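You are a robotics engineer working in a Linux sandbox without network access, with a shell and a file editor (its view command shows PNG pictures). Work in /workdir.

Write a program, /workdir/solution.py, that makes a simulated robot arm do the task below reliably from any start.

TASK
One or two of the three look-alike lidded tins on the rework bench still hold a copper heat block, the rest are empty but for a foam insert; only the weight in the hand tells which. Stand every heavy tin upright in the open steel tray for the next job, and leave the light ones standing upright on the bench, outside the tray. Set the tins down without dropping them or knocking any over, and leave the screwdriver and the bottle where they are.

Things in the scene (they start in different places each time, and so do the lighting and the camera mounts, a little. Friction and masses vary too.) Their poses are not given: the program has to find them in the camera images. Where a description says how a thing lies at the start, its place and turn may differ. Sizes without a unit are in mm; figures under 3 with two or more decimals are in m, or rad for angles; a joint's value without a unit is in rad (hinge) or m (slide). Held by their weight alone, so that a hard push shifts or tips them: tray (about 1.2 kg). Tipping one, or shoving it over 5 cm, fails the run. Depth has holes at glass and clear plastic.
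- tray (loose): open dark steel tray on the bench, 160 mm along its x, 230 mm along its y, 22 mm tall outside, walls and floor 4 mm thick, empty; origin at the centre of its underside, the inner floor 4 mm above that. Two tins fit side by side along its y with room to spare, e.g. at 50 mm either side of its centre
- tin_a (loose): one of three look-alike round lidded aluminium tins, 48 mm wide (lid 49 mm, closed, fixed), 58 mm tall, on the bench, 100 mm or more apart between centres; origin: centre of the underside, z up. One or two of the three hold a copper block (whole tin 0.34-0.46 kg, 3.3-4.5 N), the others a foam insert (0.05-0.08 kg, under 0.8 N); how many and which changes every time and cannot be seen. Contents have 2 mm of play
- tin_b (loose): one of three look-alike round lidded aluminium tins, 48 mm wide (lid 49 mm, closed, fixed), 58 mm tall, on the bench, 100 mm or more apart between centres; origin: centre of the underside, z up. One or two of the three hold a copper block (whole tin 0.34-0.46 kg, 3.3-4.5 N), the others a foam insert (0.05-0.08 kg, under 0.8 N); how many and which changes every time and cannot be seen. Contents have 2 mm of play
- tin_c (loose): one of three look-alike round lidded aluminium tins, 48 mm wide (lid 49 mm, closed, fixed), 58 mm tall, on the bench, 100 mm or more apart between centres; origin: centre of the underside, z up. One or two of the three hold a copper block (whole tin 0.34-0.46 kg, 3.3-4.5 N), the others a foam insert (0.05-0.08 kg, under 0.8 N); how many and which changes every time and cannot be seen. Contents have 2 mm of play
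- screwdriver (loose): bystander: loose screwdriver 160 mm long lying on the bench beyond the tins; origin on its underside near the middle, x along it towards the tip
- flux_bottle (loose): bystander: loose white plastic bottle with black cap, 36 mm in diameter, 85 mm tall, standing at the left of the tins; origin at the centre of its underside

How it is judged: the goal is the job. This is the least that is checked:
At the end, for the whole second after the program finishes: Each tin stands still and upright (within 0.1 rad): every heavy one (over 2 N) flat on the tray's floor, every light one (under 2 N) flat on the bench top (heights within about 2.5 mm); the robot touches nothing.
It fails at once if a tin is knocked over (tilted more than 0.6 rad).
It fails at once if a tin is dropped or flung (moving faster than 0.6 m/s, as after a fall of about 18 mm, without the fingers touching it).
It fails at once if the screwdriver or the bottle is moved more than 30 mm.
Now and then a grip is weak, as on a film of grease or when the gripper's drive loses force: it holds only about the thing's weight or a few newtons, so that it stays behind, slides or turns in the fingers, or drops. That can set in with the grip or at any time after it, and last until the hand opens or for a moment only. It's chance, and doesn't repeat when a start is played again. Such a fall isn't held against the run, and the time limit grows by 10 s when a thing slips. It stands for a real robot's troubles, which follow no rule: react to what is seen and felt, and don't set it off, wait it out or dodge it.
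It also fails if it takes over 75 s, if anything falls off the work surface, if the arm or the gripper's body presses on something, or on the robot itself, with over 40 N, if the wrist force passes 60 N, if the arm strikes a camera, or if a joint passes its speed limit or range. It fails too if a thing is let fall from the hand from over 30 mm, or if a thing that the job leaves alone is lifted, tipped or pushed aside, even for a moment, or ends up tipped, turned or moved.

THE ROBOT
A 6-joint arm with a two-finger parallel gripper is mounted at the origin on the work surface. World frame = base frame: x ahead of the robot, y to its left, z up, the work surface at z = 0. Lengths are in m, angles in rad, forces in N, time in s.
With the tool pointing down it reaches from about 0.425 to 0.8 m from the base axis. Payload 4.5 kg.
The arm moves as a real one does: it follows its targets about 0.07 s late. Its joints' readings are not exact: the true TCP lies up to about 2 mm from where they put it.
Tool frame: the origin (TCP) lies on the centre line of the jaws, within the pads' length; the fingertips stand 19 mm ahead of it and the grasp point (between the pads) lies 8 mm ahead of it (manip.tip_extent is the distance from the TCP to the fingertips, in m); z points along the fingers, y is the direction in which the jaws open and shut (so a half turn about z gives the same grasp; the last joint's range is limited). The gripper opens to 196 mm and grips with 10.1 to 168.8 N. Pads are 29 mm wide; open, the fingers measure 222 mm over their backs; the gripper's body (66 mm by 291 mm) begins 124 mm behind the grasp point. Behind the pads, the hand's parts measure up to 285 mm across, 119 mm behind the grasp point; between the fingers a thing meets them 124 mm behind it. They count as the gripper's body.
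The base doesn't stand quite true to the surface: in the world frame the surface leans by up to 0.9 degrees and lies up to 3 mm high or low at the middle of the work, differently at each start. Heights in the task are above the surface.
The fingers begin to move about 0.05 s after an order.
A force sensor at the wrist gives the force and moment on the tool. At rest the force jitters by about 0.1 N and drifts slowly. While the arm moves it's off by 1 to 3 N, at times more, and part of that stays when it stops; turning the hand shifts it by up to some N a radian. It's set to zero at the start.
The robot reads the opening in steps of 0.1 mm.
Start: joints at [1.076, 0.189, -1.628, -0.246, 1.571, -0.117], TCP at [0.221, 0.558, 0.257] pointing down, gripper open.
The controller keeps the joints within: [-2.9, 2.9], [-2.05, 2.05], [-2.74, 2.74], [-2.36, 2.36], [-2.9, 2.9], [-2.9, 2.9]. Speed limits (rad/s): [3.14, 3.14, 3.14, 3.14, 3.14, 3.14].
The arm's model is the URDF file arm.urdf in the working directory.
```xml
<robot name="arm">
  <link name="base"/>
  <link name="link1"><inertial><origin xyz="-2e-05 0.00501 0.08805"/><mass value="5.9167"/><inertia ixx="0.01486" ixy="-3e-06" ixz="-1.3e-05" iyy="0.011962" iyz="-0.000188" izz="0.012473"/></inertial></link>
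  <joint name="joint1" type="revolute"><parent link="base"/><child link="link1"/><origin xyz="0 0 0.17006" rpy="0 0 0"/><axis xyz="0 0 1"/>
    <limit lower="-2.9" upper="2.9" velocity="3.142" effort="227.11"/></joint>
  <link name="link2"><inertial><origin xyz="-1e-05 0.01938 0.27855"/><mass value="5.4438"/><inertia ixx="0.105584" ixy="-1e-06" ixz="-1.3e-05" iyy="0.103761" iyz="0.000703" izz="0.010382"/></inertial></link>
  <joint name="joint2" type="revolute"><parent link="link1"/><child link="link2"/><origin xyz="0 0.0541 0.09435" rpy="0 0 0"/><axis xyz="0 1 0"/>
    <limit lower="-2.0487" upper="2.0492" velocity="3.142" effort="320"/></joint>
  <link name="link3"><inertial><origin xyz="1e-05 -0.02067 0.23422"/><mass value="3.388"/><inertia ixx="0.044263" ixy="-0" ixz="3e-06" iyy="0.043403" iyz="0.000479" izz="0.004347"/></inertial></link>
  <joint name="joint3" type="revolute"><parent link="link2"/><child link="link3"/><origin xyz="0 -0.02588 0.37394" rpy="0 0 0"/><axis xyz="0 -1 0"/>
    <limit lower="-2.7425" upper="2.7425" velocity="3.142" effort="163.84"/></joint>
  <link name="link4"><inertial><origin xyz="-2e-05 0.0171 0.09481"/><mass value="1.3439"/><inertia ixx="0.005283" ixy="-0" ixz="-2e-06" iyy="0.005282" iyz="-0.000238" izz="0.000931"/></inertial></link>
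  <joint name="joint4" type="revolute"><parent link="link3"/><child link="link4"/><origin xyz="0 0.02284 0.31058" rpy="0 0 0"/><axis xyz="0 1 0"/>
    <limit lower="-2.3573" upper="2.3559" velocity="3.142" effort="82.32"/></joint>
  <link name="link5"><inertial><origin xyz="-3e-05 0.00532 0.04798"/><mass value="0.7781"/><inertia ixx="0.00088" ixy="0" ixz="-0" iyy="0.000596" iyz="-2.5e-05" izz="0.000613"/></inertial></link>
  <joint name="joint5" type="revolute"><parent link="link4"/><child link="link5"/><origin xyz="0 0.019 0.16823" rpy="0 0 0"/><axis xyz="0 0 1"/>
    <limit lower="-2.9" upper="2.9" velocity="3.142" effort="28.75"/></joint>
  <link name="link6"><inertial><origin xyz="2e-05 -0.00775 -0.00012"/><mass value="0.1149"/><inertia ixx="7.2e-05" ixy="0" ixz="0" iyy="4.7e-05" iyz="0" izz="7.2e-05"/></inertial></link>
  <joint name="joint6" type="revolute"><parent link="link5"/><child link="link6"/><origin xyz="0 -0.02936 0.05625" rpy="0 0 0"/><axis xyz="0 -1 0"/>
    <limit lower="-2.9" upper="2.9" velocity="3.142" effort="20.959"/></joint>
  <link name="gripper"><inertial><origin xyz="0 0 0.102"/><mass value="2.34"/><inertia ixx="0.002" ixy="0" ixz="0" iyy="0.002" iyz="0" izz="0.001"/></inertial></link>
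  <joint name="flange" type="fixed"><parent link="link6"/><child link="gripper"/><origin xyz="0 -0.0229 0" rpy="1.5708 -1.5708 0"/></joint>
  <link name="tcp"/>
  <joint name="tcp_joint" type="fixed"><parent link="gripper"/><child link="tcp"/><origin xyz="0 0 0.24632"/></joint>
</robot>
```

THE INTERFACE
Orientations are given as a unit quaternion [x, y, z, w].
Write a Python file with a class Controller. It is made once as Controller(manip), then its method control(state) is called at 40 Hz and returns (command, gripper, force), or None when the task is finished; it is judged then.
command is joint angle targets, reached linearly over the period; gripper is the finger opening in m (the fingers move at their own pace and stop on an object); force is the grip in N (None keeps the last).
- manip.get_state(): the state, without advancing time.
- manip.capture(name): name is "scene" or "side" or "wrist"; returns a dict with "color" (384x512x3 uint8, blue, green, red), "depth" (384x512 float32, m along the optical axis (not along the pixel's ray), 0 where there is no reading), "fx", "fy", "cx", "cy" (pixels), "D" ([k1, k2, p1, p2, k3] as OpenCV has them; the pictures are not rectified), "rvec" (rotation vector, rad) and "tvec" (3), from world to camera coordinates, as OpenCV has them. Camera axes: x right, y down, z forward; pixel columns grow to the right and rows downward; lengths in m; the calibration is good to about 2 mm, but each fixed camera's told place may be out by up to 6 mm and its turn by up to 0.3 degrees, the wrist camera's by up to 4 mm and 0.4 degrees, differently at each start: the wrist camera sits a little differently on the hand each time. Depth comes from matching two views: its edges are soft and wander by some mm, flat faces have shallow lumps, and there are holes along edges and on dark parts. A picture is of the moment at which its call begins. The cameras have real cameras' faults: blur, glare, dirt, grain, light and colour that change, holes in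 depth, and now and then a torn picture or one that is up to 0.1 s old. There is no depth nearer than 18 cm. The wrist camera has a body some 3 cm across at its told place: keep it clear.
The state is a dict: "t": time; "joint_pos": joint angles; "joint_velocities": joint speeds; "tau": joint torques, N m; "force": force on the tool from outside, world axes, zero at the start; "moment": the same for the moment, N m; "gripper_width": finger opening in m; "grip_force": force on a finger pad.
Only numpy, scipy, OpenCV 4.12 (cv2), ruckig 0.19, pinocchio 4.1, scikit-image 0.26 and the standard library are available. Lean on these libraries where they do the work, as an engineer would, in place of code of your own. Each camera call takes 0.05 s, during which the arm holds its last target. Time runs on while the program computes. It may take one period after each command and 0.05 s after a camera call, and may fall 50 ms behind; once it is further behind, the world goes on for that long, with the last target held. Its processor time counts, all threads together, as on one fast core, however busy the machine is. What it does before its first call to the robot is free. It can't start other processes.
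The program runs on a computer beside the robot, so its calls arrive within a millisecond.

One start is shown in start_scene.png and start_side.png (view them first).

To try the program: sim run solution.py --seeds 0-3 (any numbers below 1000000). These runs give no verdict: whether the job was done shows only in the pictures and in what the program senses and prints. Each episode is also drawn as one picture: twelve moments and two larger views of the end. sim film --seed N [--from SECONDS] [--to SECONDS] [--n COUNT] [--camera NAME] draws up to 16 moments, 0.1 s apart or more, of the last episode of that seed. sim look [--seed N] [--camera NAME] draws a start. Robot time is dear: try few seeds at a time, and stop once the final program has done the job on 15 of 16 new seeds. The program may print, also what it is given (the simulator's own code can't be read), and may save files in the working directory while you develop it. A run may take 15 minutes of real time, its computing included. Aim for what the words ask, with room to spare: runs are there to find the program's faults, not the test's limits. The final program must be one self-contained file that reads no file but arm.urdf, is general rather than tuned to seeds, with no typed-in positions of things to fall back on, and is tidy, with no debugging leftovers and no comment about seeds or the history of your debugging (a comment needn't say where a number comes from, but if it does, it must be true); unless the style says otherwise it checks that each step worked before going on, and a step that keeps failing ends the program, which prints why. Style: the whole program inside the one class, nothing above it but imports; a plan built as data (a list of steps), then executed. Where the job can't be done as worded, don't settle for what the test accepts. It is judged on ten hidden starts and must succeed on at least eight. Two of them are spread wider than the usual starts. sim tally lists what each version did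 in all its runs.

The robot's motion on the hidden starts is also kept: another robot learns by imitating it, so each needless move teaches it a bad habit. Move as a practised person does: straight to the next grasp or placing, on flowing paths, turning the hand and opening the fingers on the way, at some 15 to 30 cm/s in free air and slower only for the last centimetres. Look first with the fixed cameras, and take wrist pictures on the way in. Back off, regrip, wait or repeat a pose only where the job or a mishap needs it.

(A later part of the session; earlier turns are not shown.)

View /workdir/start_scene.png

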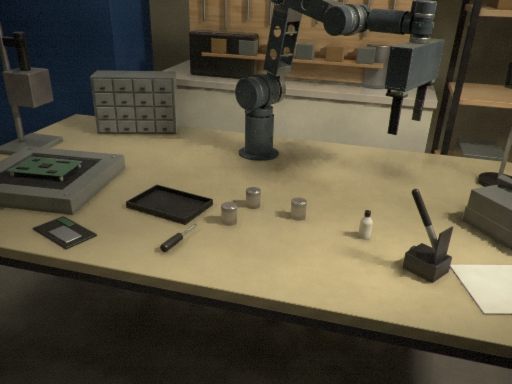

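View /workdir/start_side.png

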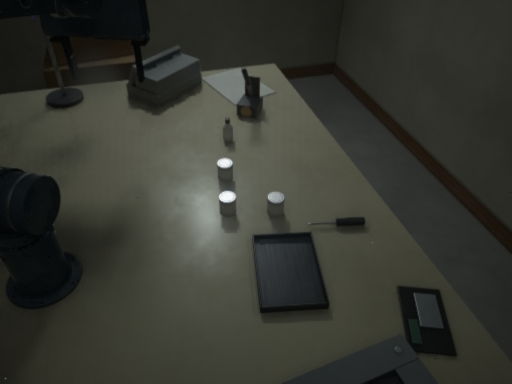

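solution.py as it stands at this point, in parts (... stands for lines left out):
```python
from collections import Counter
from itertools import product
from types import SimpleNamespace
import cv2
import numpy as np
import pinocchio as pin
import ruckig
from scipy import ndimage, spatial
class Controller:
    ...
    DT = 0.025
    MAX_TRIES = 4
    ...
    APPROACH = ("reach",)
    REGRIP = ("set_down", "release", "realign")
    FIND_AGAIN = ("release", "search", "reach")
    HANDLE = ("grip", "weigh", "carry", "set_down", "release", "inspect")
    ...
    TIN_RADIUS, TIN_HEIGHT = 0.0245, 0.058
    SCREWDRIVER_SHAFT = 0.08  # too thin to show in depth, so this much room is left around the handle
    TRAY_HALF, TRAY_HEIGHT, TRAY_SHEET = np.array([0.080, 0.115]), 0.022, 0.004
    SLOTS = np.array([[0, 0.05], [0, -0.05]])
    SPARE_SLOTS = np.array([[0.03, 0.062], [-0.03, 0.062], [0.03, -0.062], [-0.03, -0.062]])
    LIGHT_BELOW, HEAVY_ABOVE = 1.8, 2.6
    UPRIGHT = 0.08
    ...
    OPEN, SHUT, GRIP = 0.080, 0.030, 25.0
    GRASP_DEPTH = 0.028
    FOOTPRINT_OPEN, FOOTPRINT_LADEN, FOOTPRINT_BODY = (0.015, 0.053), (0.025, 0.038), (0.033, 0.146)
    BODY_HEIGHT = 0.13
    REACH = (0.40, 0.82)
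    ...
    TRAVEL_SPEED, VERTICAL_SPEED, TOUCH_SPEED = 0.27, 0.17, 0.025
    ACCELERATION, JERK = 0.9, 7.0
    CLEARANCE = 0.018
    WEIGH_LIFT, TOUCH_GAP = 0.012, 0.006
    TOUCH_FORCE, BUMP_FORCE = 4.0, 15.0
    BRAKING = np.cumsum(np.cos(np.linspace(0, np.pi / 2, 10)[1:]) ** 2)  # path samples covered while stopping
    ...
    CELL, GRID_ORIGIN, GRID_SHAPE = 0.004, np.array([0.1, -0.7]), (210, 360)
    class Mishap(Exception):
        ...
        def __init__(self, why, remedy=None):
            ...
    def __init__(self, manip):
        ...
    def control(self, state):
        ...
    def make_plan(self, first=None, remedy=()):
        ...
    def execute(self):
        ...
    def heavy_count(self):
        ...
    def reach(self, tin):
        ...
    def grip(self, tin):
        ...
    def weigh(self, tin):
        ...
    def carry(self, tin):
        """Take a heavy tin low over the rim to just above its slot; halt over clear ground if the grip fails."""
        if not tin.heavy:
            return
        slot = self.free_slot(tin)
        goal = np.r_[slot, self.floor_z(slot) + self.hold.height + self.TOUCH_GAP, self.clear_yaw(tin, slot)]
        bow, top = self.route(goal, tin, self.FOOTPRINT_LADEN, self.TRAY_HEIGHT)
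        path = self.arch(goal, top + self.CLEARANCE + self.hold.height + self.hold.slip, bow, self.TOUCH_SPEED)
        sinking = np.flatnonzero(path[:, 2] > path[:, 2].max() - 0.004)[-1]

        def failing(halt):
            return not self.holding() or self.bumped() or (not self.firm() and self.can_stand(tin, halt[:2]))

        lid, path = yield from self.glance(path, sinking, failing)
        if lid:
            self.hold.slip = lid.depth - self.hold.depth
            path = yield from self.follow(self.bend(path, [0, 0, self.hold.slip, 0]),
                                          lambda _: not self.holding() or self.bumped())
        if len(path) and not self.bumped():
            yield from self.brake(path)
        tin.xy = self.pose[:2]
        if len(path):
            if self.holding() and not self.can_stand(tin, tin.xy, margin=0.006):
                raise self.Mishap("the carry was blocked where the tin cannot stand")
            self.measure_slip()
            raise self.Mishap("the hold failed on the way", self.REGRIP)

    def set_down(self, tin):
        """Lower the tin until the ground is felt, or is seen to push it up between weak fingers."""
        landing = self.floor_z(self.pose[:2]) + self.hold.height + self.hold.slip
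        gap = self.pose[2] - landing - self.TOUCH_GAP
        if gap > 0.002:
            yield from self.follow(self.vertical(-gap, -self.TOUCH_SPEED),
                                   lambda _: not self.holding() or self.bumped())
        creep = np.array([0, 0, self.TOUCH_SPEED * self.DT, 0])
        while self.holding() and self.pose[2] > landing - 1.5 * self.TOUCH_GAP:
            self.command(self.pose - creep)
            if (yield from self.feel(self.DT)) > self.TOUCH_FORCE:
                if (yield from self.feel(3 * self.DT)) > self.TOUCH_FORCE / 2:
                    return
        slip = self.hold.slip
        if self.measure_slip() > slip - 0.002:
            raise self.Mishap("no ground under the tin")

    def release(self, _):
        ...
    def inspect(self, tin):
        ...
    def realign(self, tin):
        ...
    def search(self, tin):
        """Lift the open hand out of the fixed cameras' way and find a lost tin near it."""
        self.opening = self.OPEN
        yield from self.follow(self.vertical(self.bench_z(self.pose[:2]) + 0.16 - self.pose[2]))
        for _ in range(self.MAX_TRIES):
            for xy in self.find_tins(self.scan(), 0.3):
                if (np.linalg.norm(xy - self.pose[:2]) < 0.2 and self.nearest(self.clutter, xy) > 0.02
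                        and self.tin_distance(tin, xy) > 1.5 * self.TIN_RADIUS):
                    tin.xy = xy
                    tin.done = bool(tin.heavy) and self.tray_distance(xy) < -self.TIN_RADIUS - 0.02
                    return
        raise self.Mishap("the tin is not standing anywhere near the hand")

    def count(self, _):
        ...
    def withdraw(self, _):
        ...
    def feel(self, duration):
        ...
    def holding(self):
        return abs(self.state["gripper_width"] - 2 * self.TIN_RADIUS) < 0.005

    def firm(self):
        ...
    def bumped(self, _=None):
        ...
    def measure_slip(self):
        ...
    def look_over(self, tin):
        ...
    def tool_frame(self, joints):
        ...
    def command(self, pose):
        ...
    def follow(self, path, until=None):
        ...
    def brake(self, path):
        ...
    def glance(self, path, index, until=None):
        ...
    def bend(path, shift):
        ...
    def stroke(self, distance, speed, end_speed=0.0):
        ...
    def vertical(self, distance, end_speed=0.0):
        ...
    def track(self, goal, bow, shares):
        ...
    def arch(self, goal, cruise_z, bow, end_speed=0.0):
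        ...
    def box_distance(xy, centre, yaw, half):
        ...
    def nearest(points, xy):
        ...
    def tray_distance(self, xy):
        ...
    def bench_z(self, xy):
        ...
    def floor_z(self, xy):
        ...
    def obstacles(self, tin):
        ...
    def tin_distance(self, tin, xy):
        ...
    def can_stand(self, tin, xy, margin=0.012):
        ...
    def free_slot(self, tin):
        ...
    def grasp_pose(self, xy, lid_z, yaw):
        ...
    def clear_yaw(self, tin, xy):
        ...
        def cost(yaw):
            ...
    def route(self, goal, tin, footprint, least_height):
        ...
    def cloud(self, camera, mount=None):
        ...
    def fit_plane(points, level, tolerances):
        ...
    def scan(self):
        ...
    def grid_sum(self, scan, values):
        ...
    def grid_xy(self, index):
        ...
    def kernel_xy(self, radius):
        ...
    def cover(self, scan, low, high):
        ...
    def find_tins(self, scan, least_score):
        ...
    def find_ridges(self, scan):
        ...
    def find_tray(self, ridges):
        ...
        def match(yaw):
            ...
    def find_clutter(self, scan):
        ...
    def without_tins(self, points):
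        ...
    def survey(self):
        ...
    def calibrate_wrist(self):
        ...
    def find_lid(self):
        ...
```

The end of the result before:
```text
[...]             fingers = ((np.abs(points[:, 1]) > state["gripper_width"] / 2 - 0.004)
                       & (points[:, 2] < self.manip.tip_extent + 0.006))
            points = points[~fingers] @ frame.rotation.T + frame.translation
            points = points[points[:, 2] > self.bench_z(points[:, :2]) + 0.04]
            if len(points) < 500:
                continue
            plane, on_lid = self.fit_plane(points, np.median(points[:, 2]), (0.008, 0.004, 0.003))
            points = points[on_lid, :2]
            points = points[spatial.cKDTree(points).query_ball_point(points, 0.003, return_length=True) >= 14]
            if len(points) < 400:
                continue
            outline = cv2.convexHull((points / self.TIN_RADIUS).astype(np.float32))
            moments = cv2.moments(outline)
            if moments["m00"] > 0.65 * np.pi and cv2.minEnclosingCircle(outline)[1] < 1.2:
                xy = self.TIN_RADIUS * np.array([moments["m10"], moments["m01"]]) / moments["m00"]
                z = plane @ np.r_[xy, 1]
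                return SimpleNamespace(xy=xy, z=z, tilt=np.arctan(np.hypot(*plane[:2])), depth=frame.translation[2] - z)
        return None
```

```bash
cd /workdir; cat ed.py - > edit.py <<'E'
between("        if len(path) and not self.bumped():","    def set_down",'''        if not len(path):
            tin.xy = slot
            return
        if not self.holding():
            # Empty fingers must not come down shut on the fallen tin's lid.
            self.opening = self.OPEN
            path[:, 2] = self.pose[2] + self.VERTICAL_SPEED / 2 * self.DT * np.arange(len(path))
        if not self.bumped():
            yield from self.brake(path)
        tin.xy = self.pose[:2]
        if self.holding() and not self.can_stand(tin, tin.xy, margin=0.006):
            raise self.Mishap("the carry was blocked where the tin cannot stand")
        self.measure_slip()
        raise self.Mishap("the hold failed on the way", self.REGRIP)

''')
rep('''        return abs(self.state["gripper_width"] - 2''','''        return self.opening == self.SHUT and abs(self.state["gripper_width"] - 2''')
rep('''near it."""
        self.opening = self.OPEN
''','''near it."""
''')
open('solution.py','w').write(s)
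E
python3 edit.py; sim run solution.py --seeds 100-107 | tee f1.txt
```

```text
seed 100: ran (17.7 s, 0.12 s of it while the program computed)
  peaks (forces smoothed over 0.04 s; joint_speed as a share of its limit): {'wrist_N': 11.46, 'joint_speed': 0.33}
  printed:
    tin 3 weighs 0.6 N: light.
    tin 1 weighs 4.2 N: heavy.
    tin 2 weighs 0.8 N: light.
    Done: 1 heavy in the tray, the rest on the bench.
seed 101: ran (15.23 s, 0.11 s of it while the program computed)
  peaks (forces smoothed over 0.04 s; joint_speed as a share of its limit): {'wrist_N': 10.69, 'joint_speed': 0.3}
  printed:
    tin 1 weighs 3.7 N: heavy.
    tin 3 weighs 4.5 N: heavy.
    tin 2 is light, as at most two are heavy.
    Done: 2 heavy in the tray, the rest on the bench.
seed 102: ran (16.29 s, 0.14 s of it while the program computed)
  peaks (forces smoothed over 0.04 s; joint_speed as a share of its limit): {'wrist_N': 13.2, 'joint_speed': 0.29}
  printed:
    tin 2 weighs 0.8 N: light.
    tin 1 weighs 1.1 N: light.
    tin 3 weighs 4.0 N: heavy.
    Done: 1 heavy in the tray, the rest on the bench.
seed 103: ran (15.02 s, 0.12 s of it while the program computed)
  peaks (forces smoothed over 0.04 s; joint_speed as a share of its limit): {'wrist_N': 12.46, 'joint_speed': 0.34}
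  printed:
    tin 2 weighs 3.8 N: heavy.
    tin 3 weighs 4.0 N: heavy.
    tin 1 is light, as at most two are heavy.
    Done: 2 heavy in the tray, the rest on the bench.
seed 104: ran (15.72 s, 0.09 s of it while the program computed)
  peaks (forces smoothed over 0.04 s; joint_speed as a share of its limit): {'wrist_N': 9.55, 'joint_speed': 0.31}
  printed:
    tin 1 weighs 4.5 N: heavy.
    tin 3 weighs 4.3 N: heavy.
    tin 2 is light, as at most two are heavy.
    Done: 2 heavy in the tray, the rest on the bench.
seed 105: ran (16.62 s, 0.09 s of it while the program computed)
  peaks (forces smoothed over 0.04 s; joint_speed as a share of its limit): {'wrist_N': 13.08, 'joint_speed': 0.27}
  printed:
    tin 2 weighs 4.4 N: heavy.
    tin 1 weighs 4.3 N: heavy.
    tin 3 is light, as at most two are heavy.
    Done: 2 heavy in the tray, the rest on the bench.
seed 106: ran (19.37 s, 0.09 s of it while the program computed)
  peaks (forces smoothed over 0.04 s; joint_speed as a share of its limit): {'wrist_N': 17.6, 'joint_speed': 0.3}
  printed:
    Recovering from 'weigh tin 3': the tin slid in the fingers.
    tin 3 weighs 3.3 N: heavy.
    tin 2 weighs 1.2 N: light.
    tin 1 weighs 0.4 N: light.
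    Done: 1 heavy in the tray, the rest on the bench.
seed 107: ran (18.52 s, 0.1 s of it while the program computed)
  peaks (forces smoothed over 0.04 s; joint_speed as a share of its limit): {'wrist_N': 14.48, 'joint_speed': 0.22}
  printed:
    Recovering from 'weigh tin 1': the tin slid in the fingers.
    tin 1 weighs 4.0 N: heavy.
    tin 2 weighs 3.6 N: heavy.
    tin 3 is light, as at most two are heavy.
    Done: 2 heavy in the tray, the rest on the bench.
seed 100 drawn, picture: /workdir/pics/film_40_100.png
seed 101 drawn, picture: /workdir/pics/film_40_101.png
seed 102 drawn, picture: /workdir/pics/film_40_102.png
seed 103 drawn, picture: /workdir/pics/film_40_103.png
seed 104 drawn, picture: /workdir/pics/film_40_104.png
seed 105 drawn, picture: /workdir/pics/film_40_105.png
seed 106 drawn, picture: /workdir/pics/film_40_106.png
seed 107 drawn, picture: /workdir/pics/film_40_107.png
8 run
```

```bash
cd /workdir; sim run solution.py --seeds 108-115 | tee f2.txt | grep -v drawn; sim tally; python3 - <<'E'
import re,cv2,numpy as np
F=re.findall(r'/workdir/pics/\S+',open('f1.txt').read()+open('f2.txt').read())
ims=[]
for f in F:
    a=cv2.imread(f)
    ims.append(np.vstack([np.hstack([cv2.resize(x,(400,160)) for x in(a[55:175,:300],a[505:625,900:])]),cv2.resize(a[675:],(800,300))]))
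for n,k in(('a',0),('b',8)): cv2.imwrite(n+'.png',np.vstack([np.hstack(ims[k+i:k+i+2]) for i in range(0,8,2)]))
E
```

View /workdir/a.png

View /workdir/b.png

```text
seed 108: ran (19.23 s, 0.13 s of it while the program computed)
  peaks (forces smoothed over 0.04 s; joint_speed as a share of its limit): {'wrist_N': 18.74, 'joint_speed': 0.32}
  printed:
    tin 2 weighs 3.9 N: heavy.
    tin 1 weighs 0.7 N: light.
    tin 3 weighs 4.4 N: heavy.
    Done: 2 heavy in the tray, the rest on the bench.
seed 109: ran (20.28 s, 0.11 s of it while the program computed)
  peaks (forces smoothed over 0.04 s; joint_speed as a share of its limit): {'wrist_N': 11.31, 'joint_speed': 0.24}
  printed:
    tin 2 weighs 0.7 N: light.
    tin 1 weighs 3.7 N: heavy.
    Recovering from 'weigh tin 3': the tin slid in the fingers.
    tin 3 weighs 4.4 N: heavy.
    Done: 2 heavy in the tray, the rest on the bench.
seed 110: ran (18.97 s, 0.12 s of it while the program computed)
  peaks (forces smoothed over 0.04 s; joint_speed as a share of its limit): {'wrist_N': 11.97, 'joint_speed': 0.23}
  printed:
    tin 3 weighs 3.8 N: heavy.
    tin 1 weighs 0.8 N: light.
    tin 2 weighs 3.7 N: heavy.
    Done: 2 heavy in the tray, the rest on the bench.
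seed 111: ran (17.52 s, 0.12 s of it while the program computed)
  peaks (forces smoothed over 0.04 s; joint_speed as a share of its limit): {'wrist_N': 16.07, 'joint_speed': 0.27}
  printed:
    tin 3 weighs 3.7 N: heavy.
    tin 2 weighs 1.1 N: light.
    tin 1 weighs 0.7 N: light.
    Done: 1 heavy in the tray, the rest on the bench.
seed 112: ran (16.75 s, 0.1 s of it while the program computed)
  peaks (forces smoothed over 0.04 s; joint_speed as a share of its limit): {'wrist_N': 12.24, 'joint_speed': 0.31}
  printed:
    tin 2 weighs 1.2 N: light.
    tin 3 weighs 0.7 N: light.
    tin 1 weighs 3.9 N: heavy.
    Done: 1 heavy in the tray, the rest on the bench.
seed 113: ran (16.0 s, 0.1 s of it while the program computed)
  peaks (forces smoothed over 0.04 s; joint_speed as a share of its limit): {'wrist_N': 14.74, 'joint_speed': 0.28}
  printed:
    tin 1 weighs 0.7 N: light.
    tin 2 weighs 0.4 N: light.
    tin 3 weighs 4.4 N: heavy.
    Done: 1 heavy in the tray, the rest on the bench.
seed 114: ran (16.47 s, 0.1 s of it while the program computed)
  peaks (forces smoothed over 0.04 s; joint_speed as a share of its limit): {'wrist_N': 16.25, 'joint_speed': 0.47}
  printed:
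    tin 1 weighs 1.0 N: light.
    tin 3 weighs 1.2 N: light.
    tin 2 weighs 3.9 N: heavy.
    Done: 1 heavy in the tray, the rest on the bench.
seed 115: ran (21.84 s, 0.09 s of it while the program computed)
  peaks (forces smoothed over 0.04 s; joint_speed as a share of its limit): {'wrist_N': 16.51, 'joint_speed': 0.28}
  printed:
    Recovering from 'weigh tin 3': the tin slid in the fingers.
    Recovering from 'weigh tin 3': the tin slid in the fingers.
    tin 3 weighs 3.7 N: heavy.
    tin 2 weighs 0.9 N: light.
    tin 1 weighs 0.7 N: light.
    Done: 1 heavy in the tray, the rest on the bench.
8 run
version 1, grab.py: 8 runs, on seeds 0-7; peak wrist force 0 N, highest fall 0 mm, largest shift of a thing to be left alone 0 mm
version 2, dev.py: 3 runs, on seeds 5-7; peak wrist force 14 N, highest fall 0 mm, largest shift of a thing to be left alone 2 mm
version 3, dev.py: 4 runs, on seeds 4-7; peak wrist force 17 N, highest fall 1 mm, largest shift of a thing to be left alone 623 mm
version 4, dev.py: 5 runs, on seeds 3-7; peak wrist force 16 N, highest fall 2 mm, largest shift of a thing to be left alone 679 mm
version 5, dev.py: 8 runs, on seeds 10-17; peak wrist force 16 N, highest fall 2 mm, largest shift of a thing to be left alone 581 mm
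version 6, dev_weak.py: 2 runs, on seeds 11-12; peak wrist force 15 N, highest fall 1 mm, largest shift of a thing to be left alone 580 mm
version 7, dev_drop.py: 2 runs, on seeds 10-11; peak wrist force 11 N, highest fall 54 mm, largest shift of a thing to be left alone 581 mm
version 8, solution.py as it stands: 16 runs, on seeds 100-115; peak wrist force 19 N, highest fall 2 mm, largest shift of a thing to be left alone 573 mm
```

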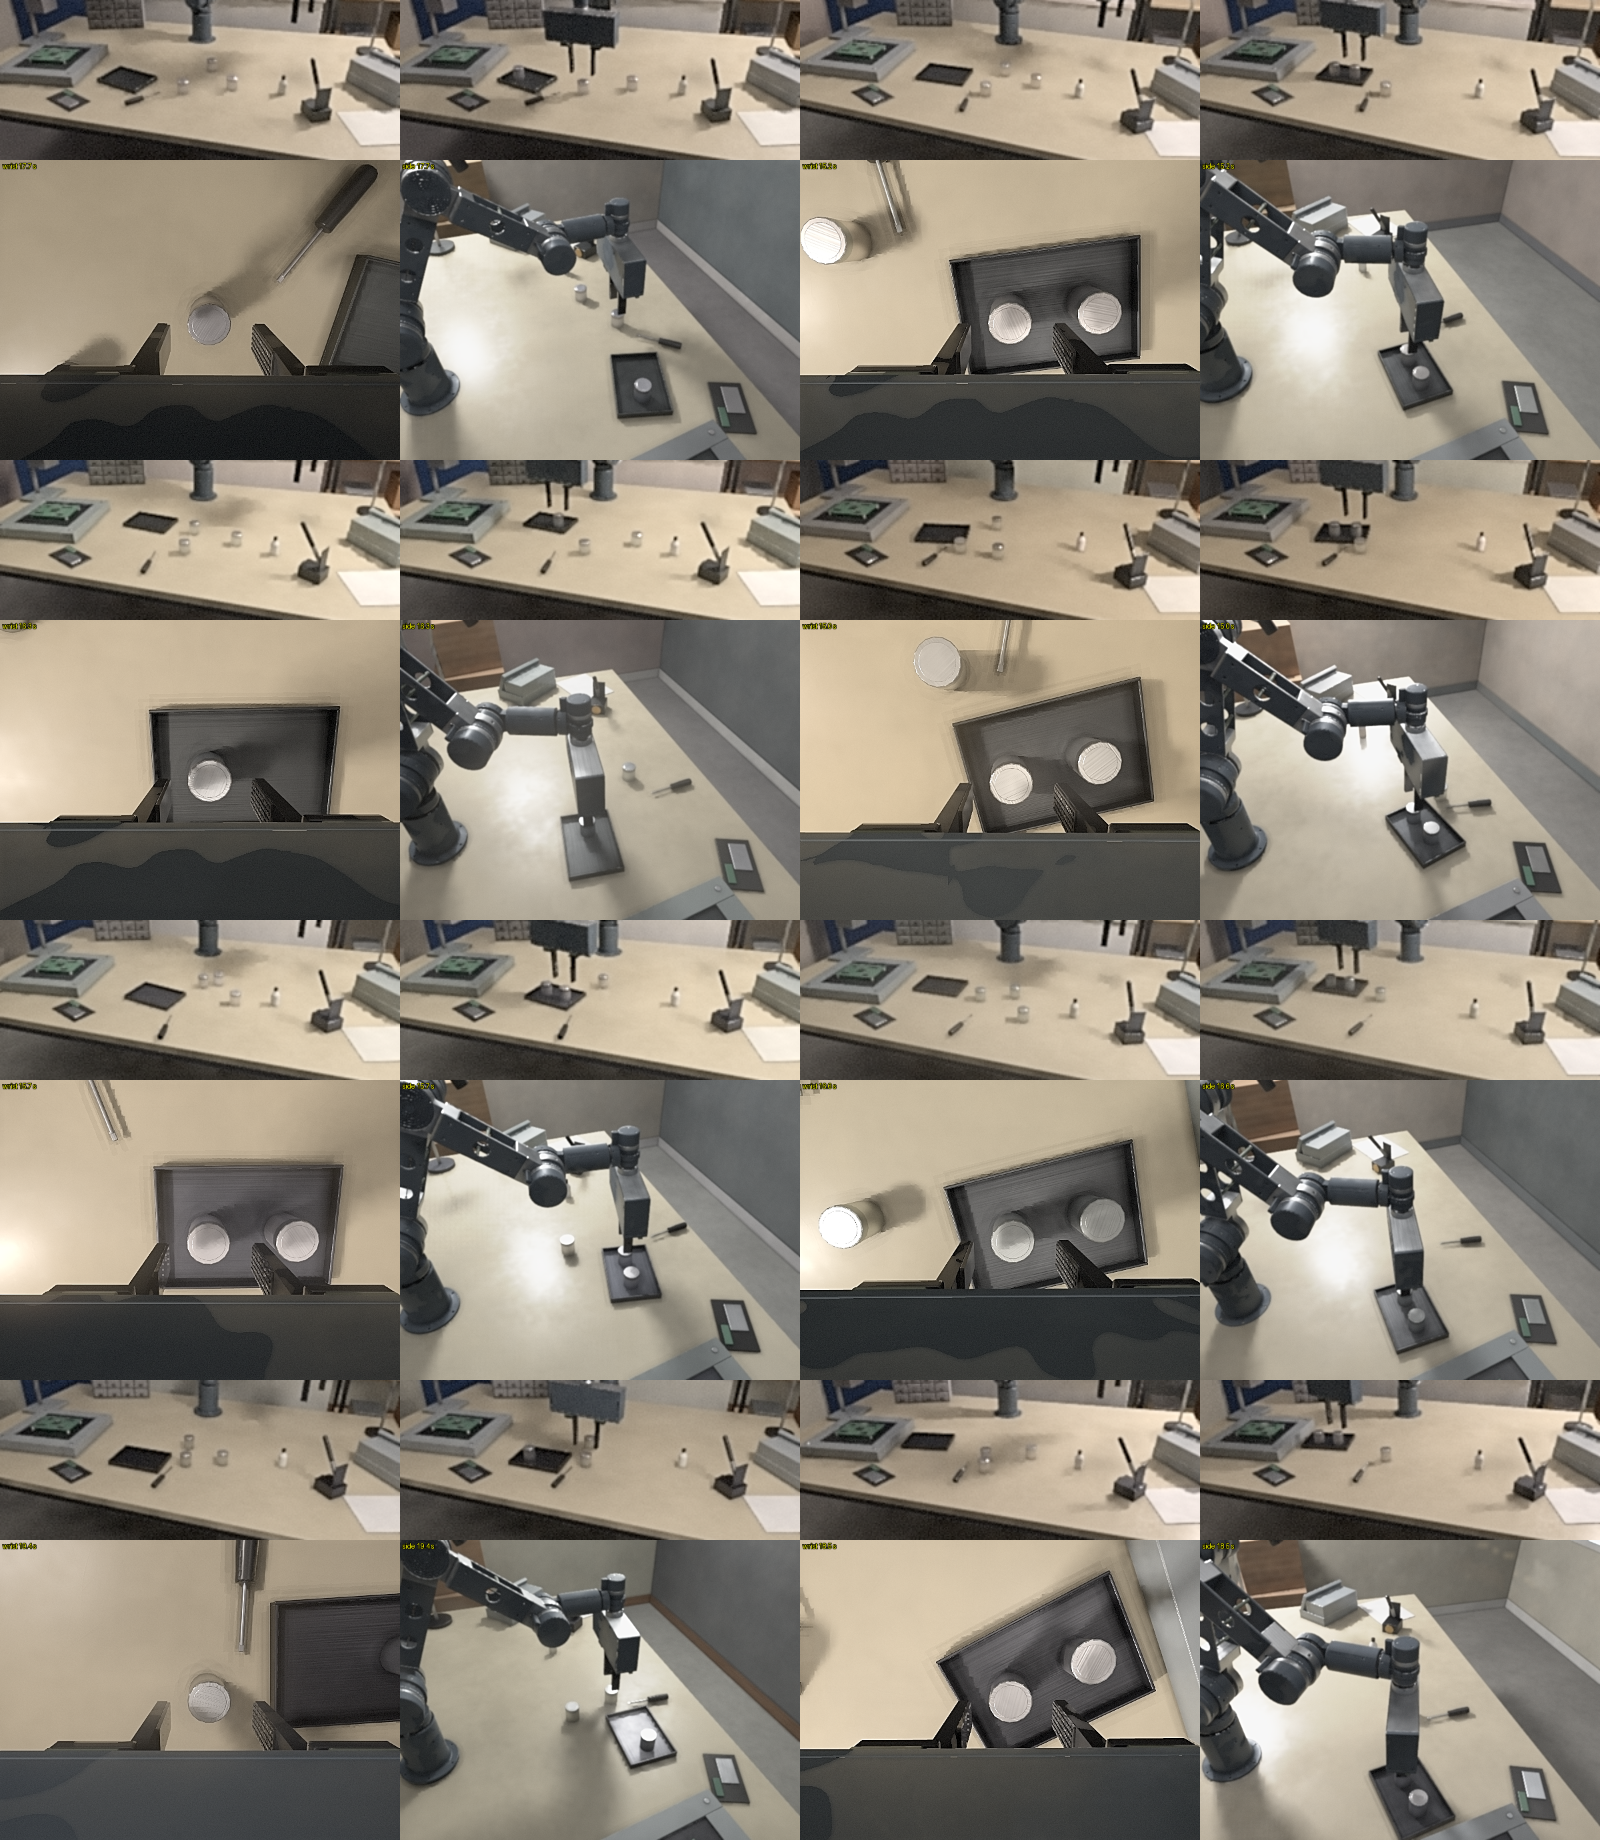

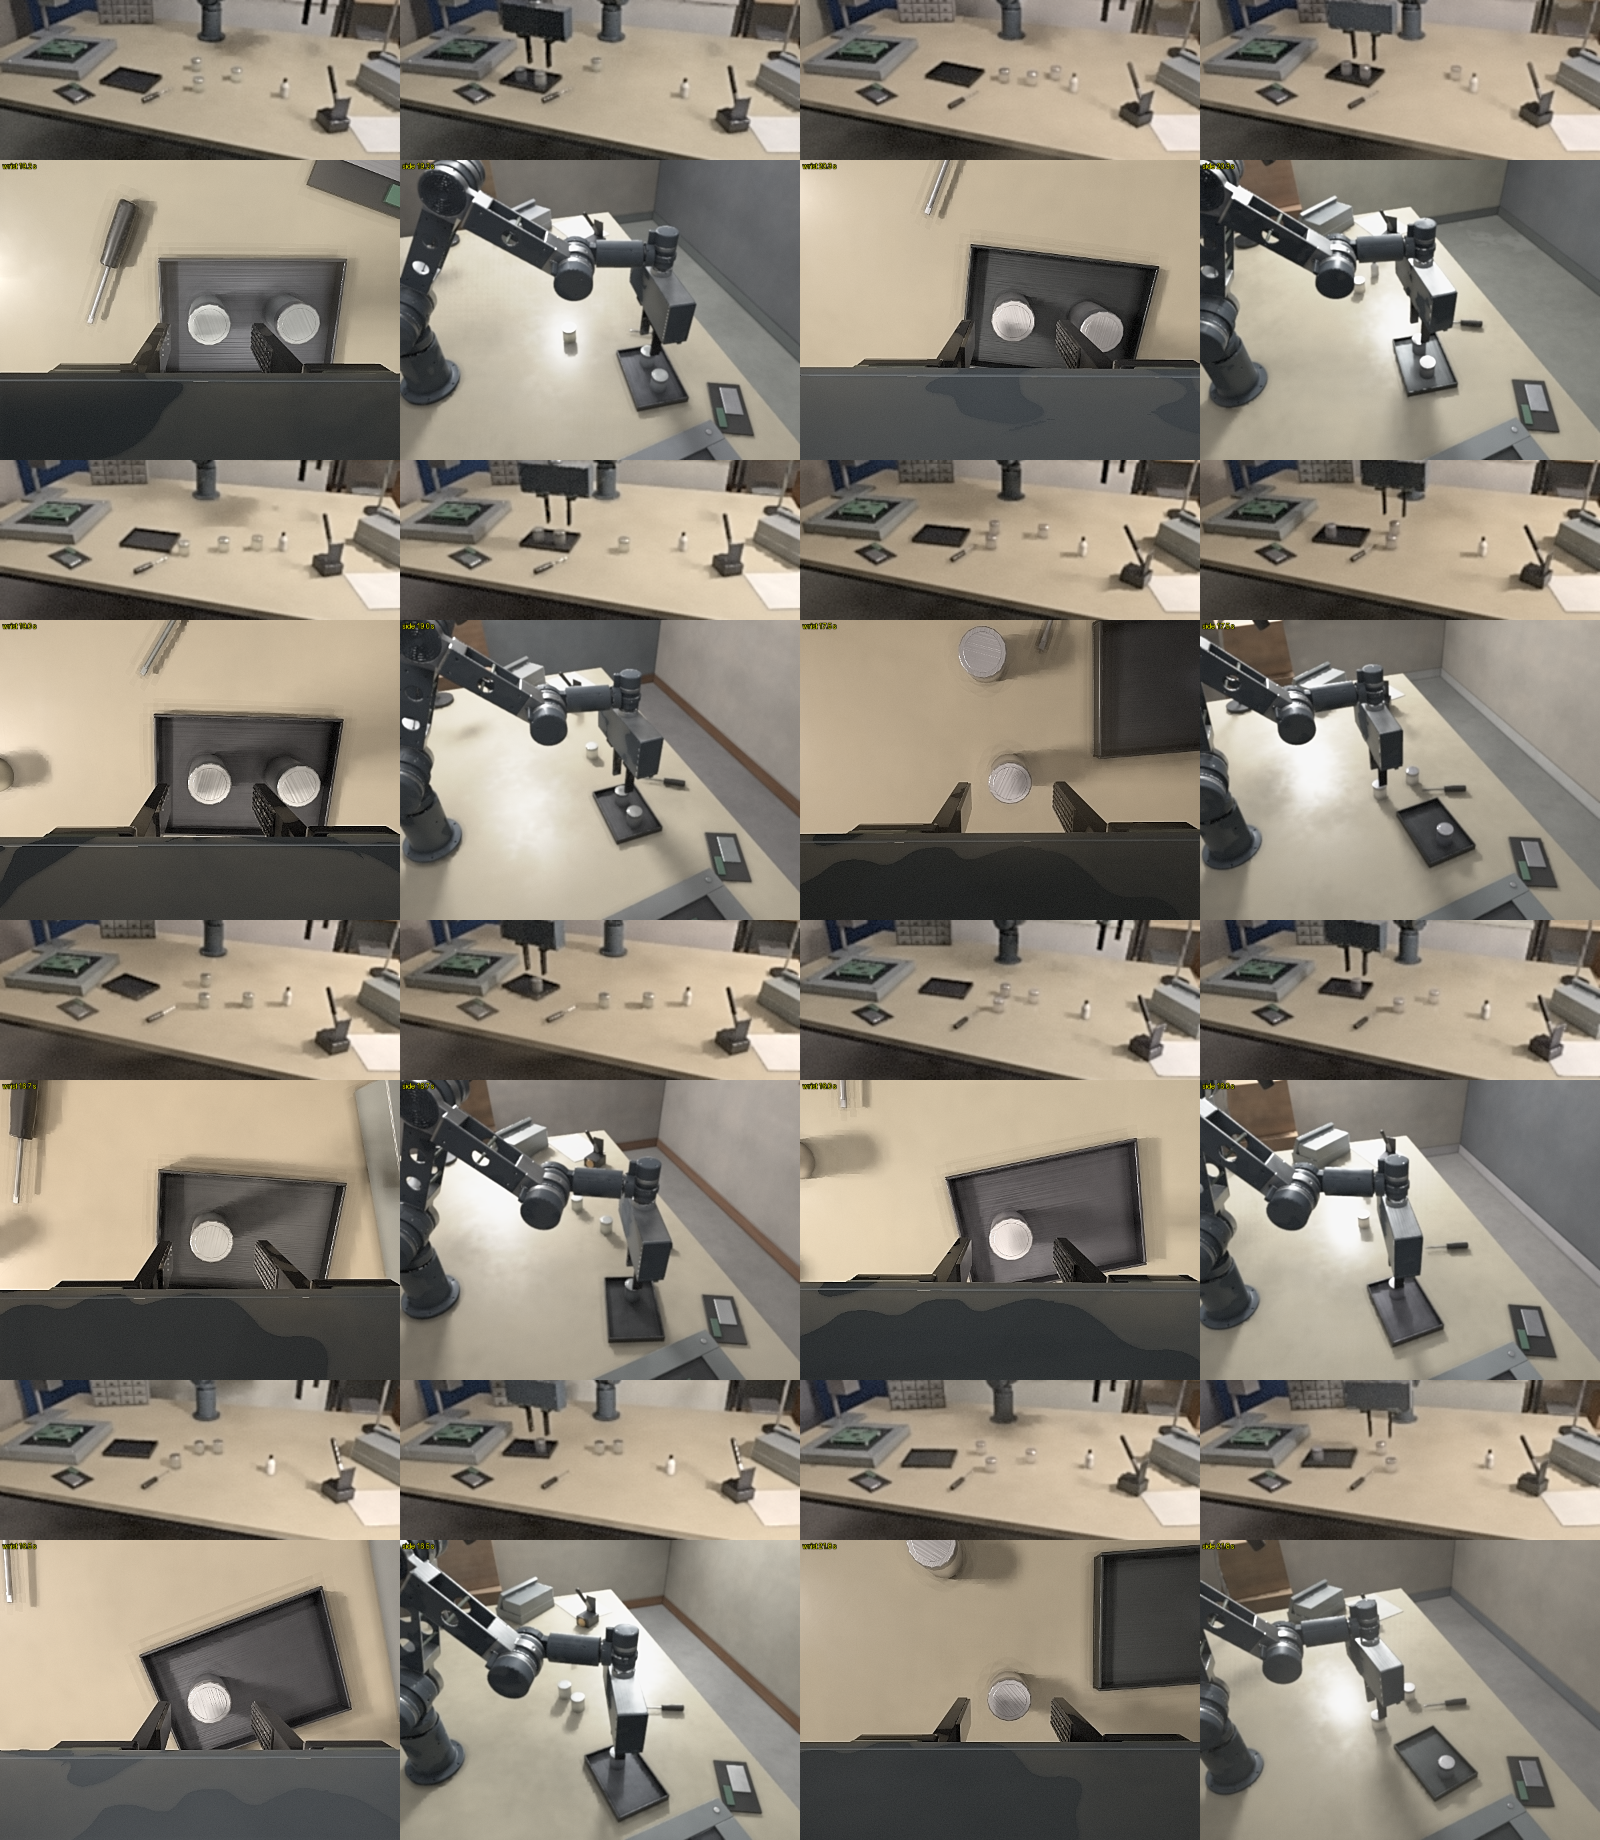

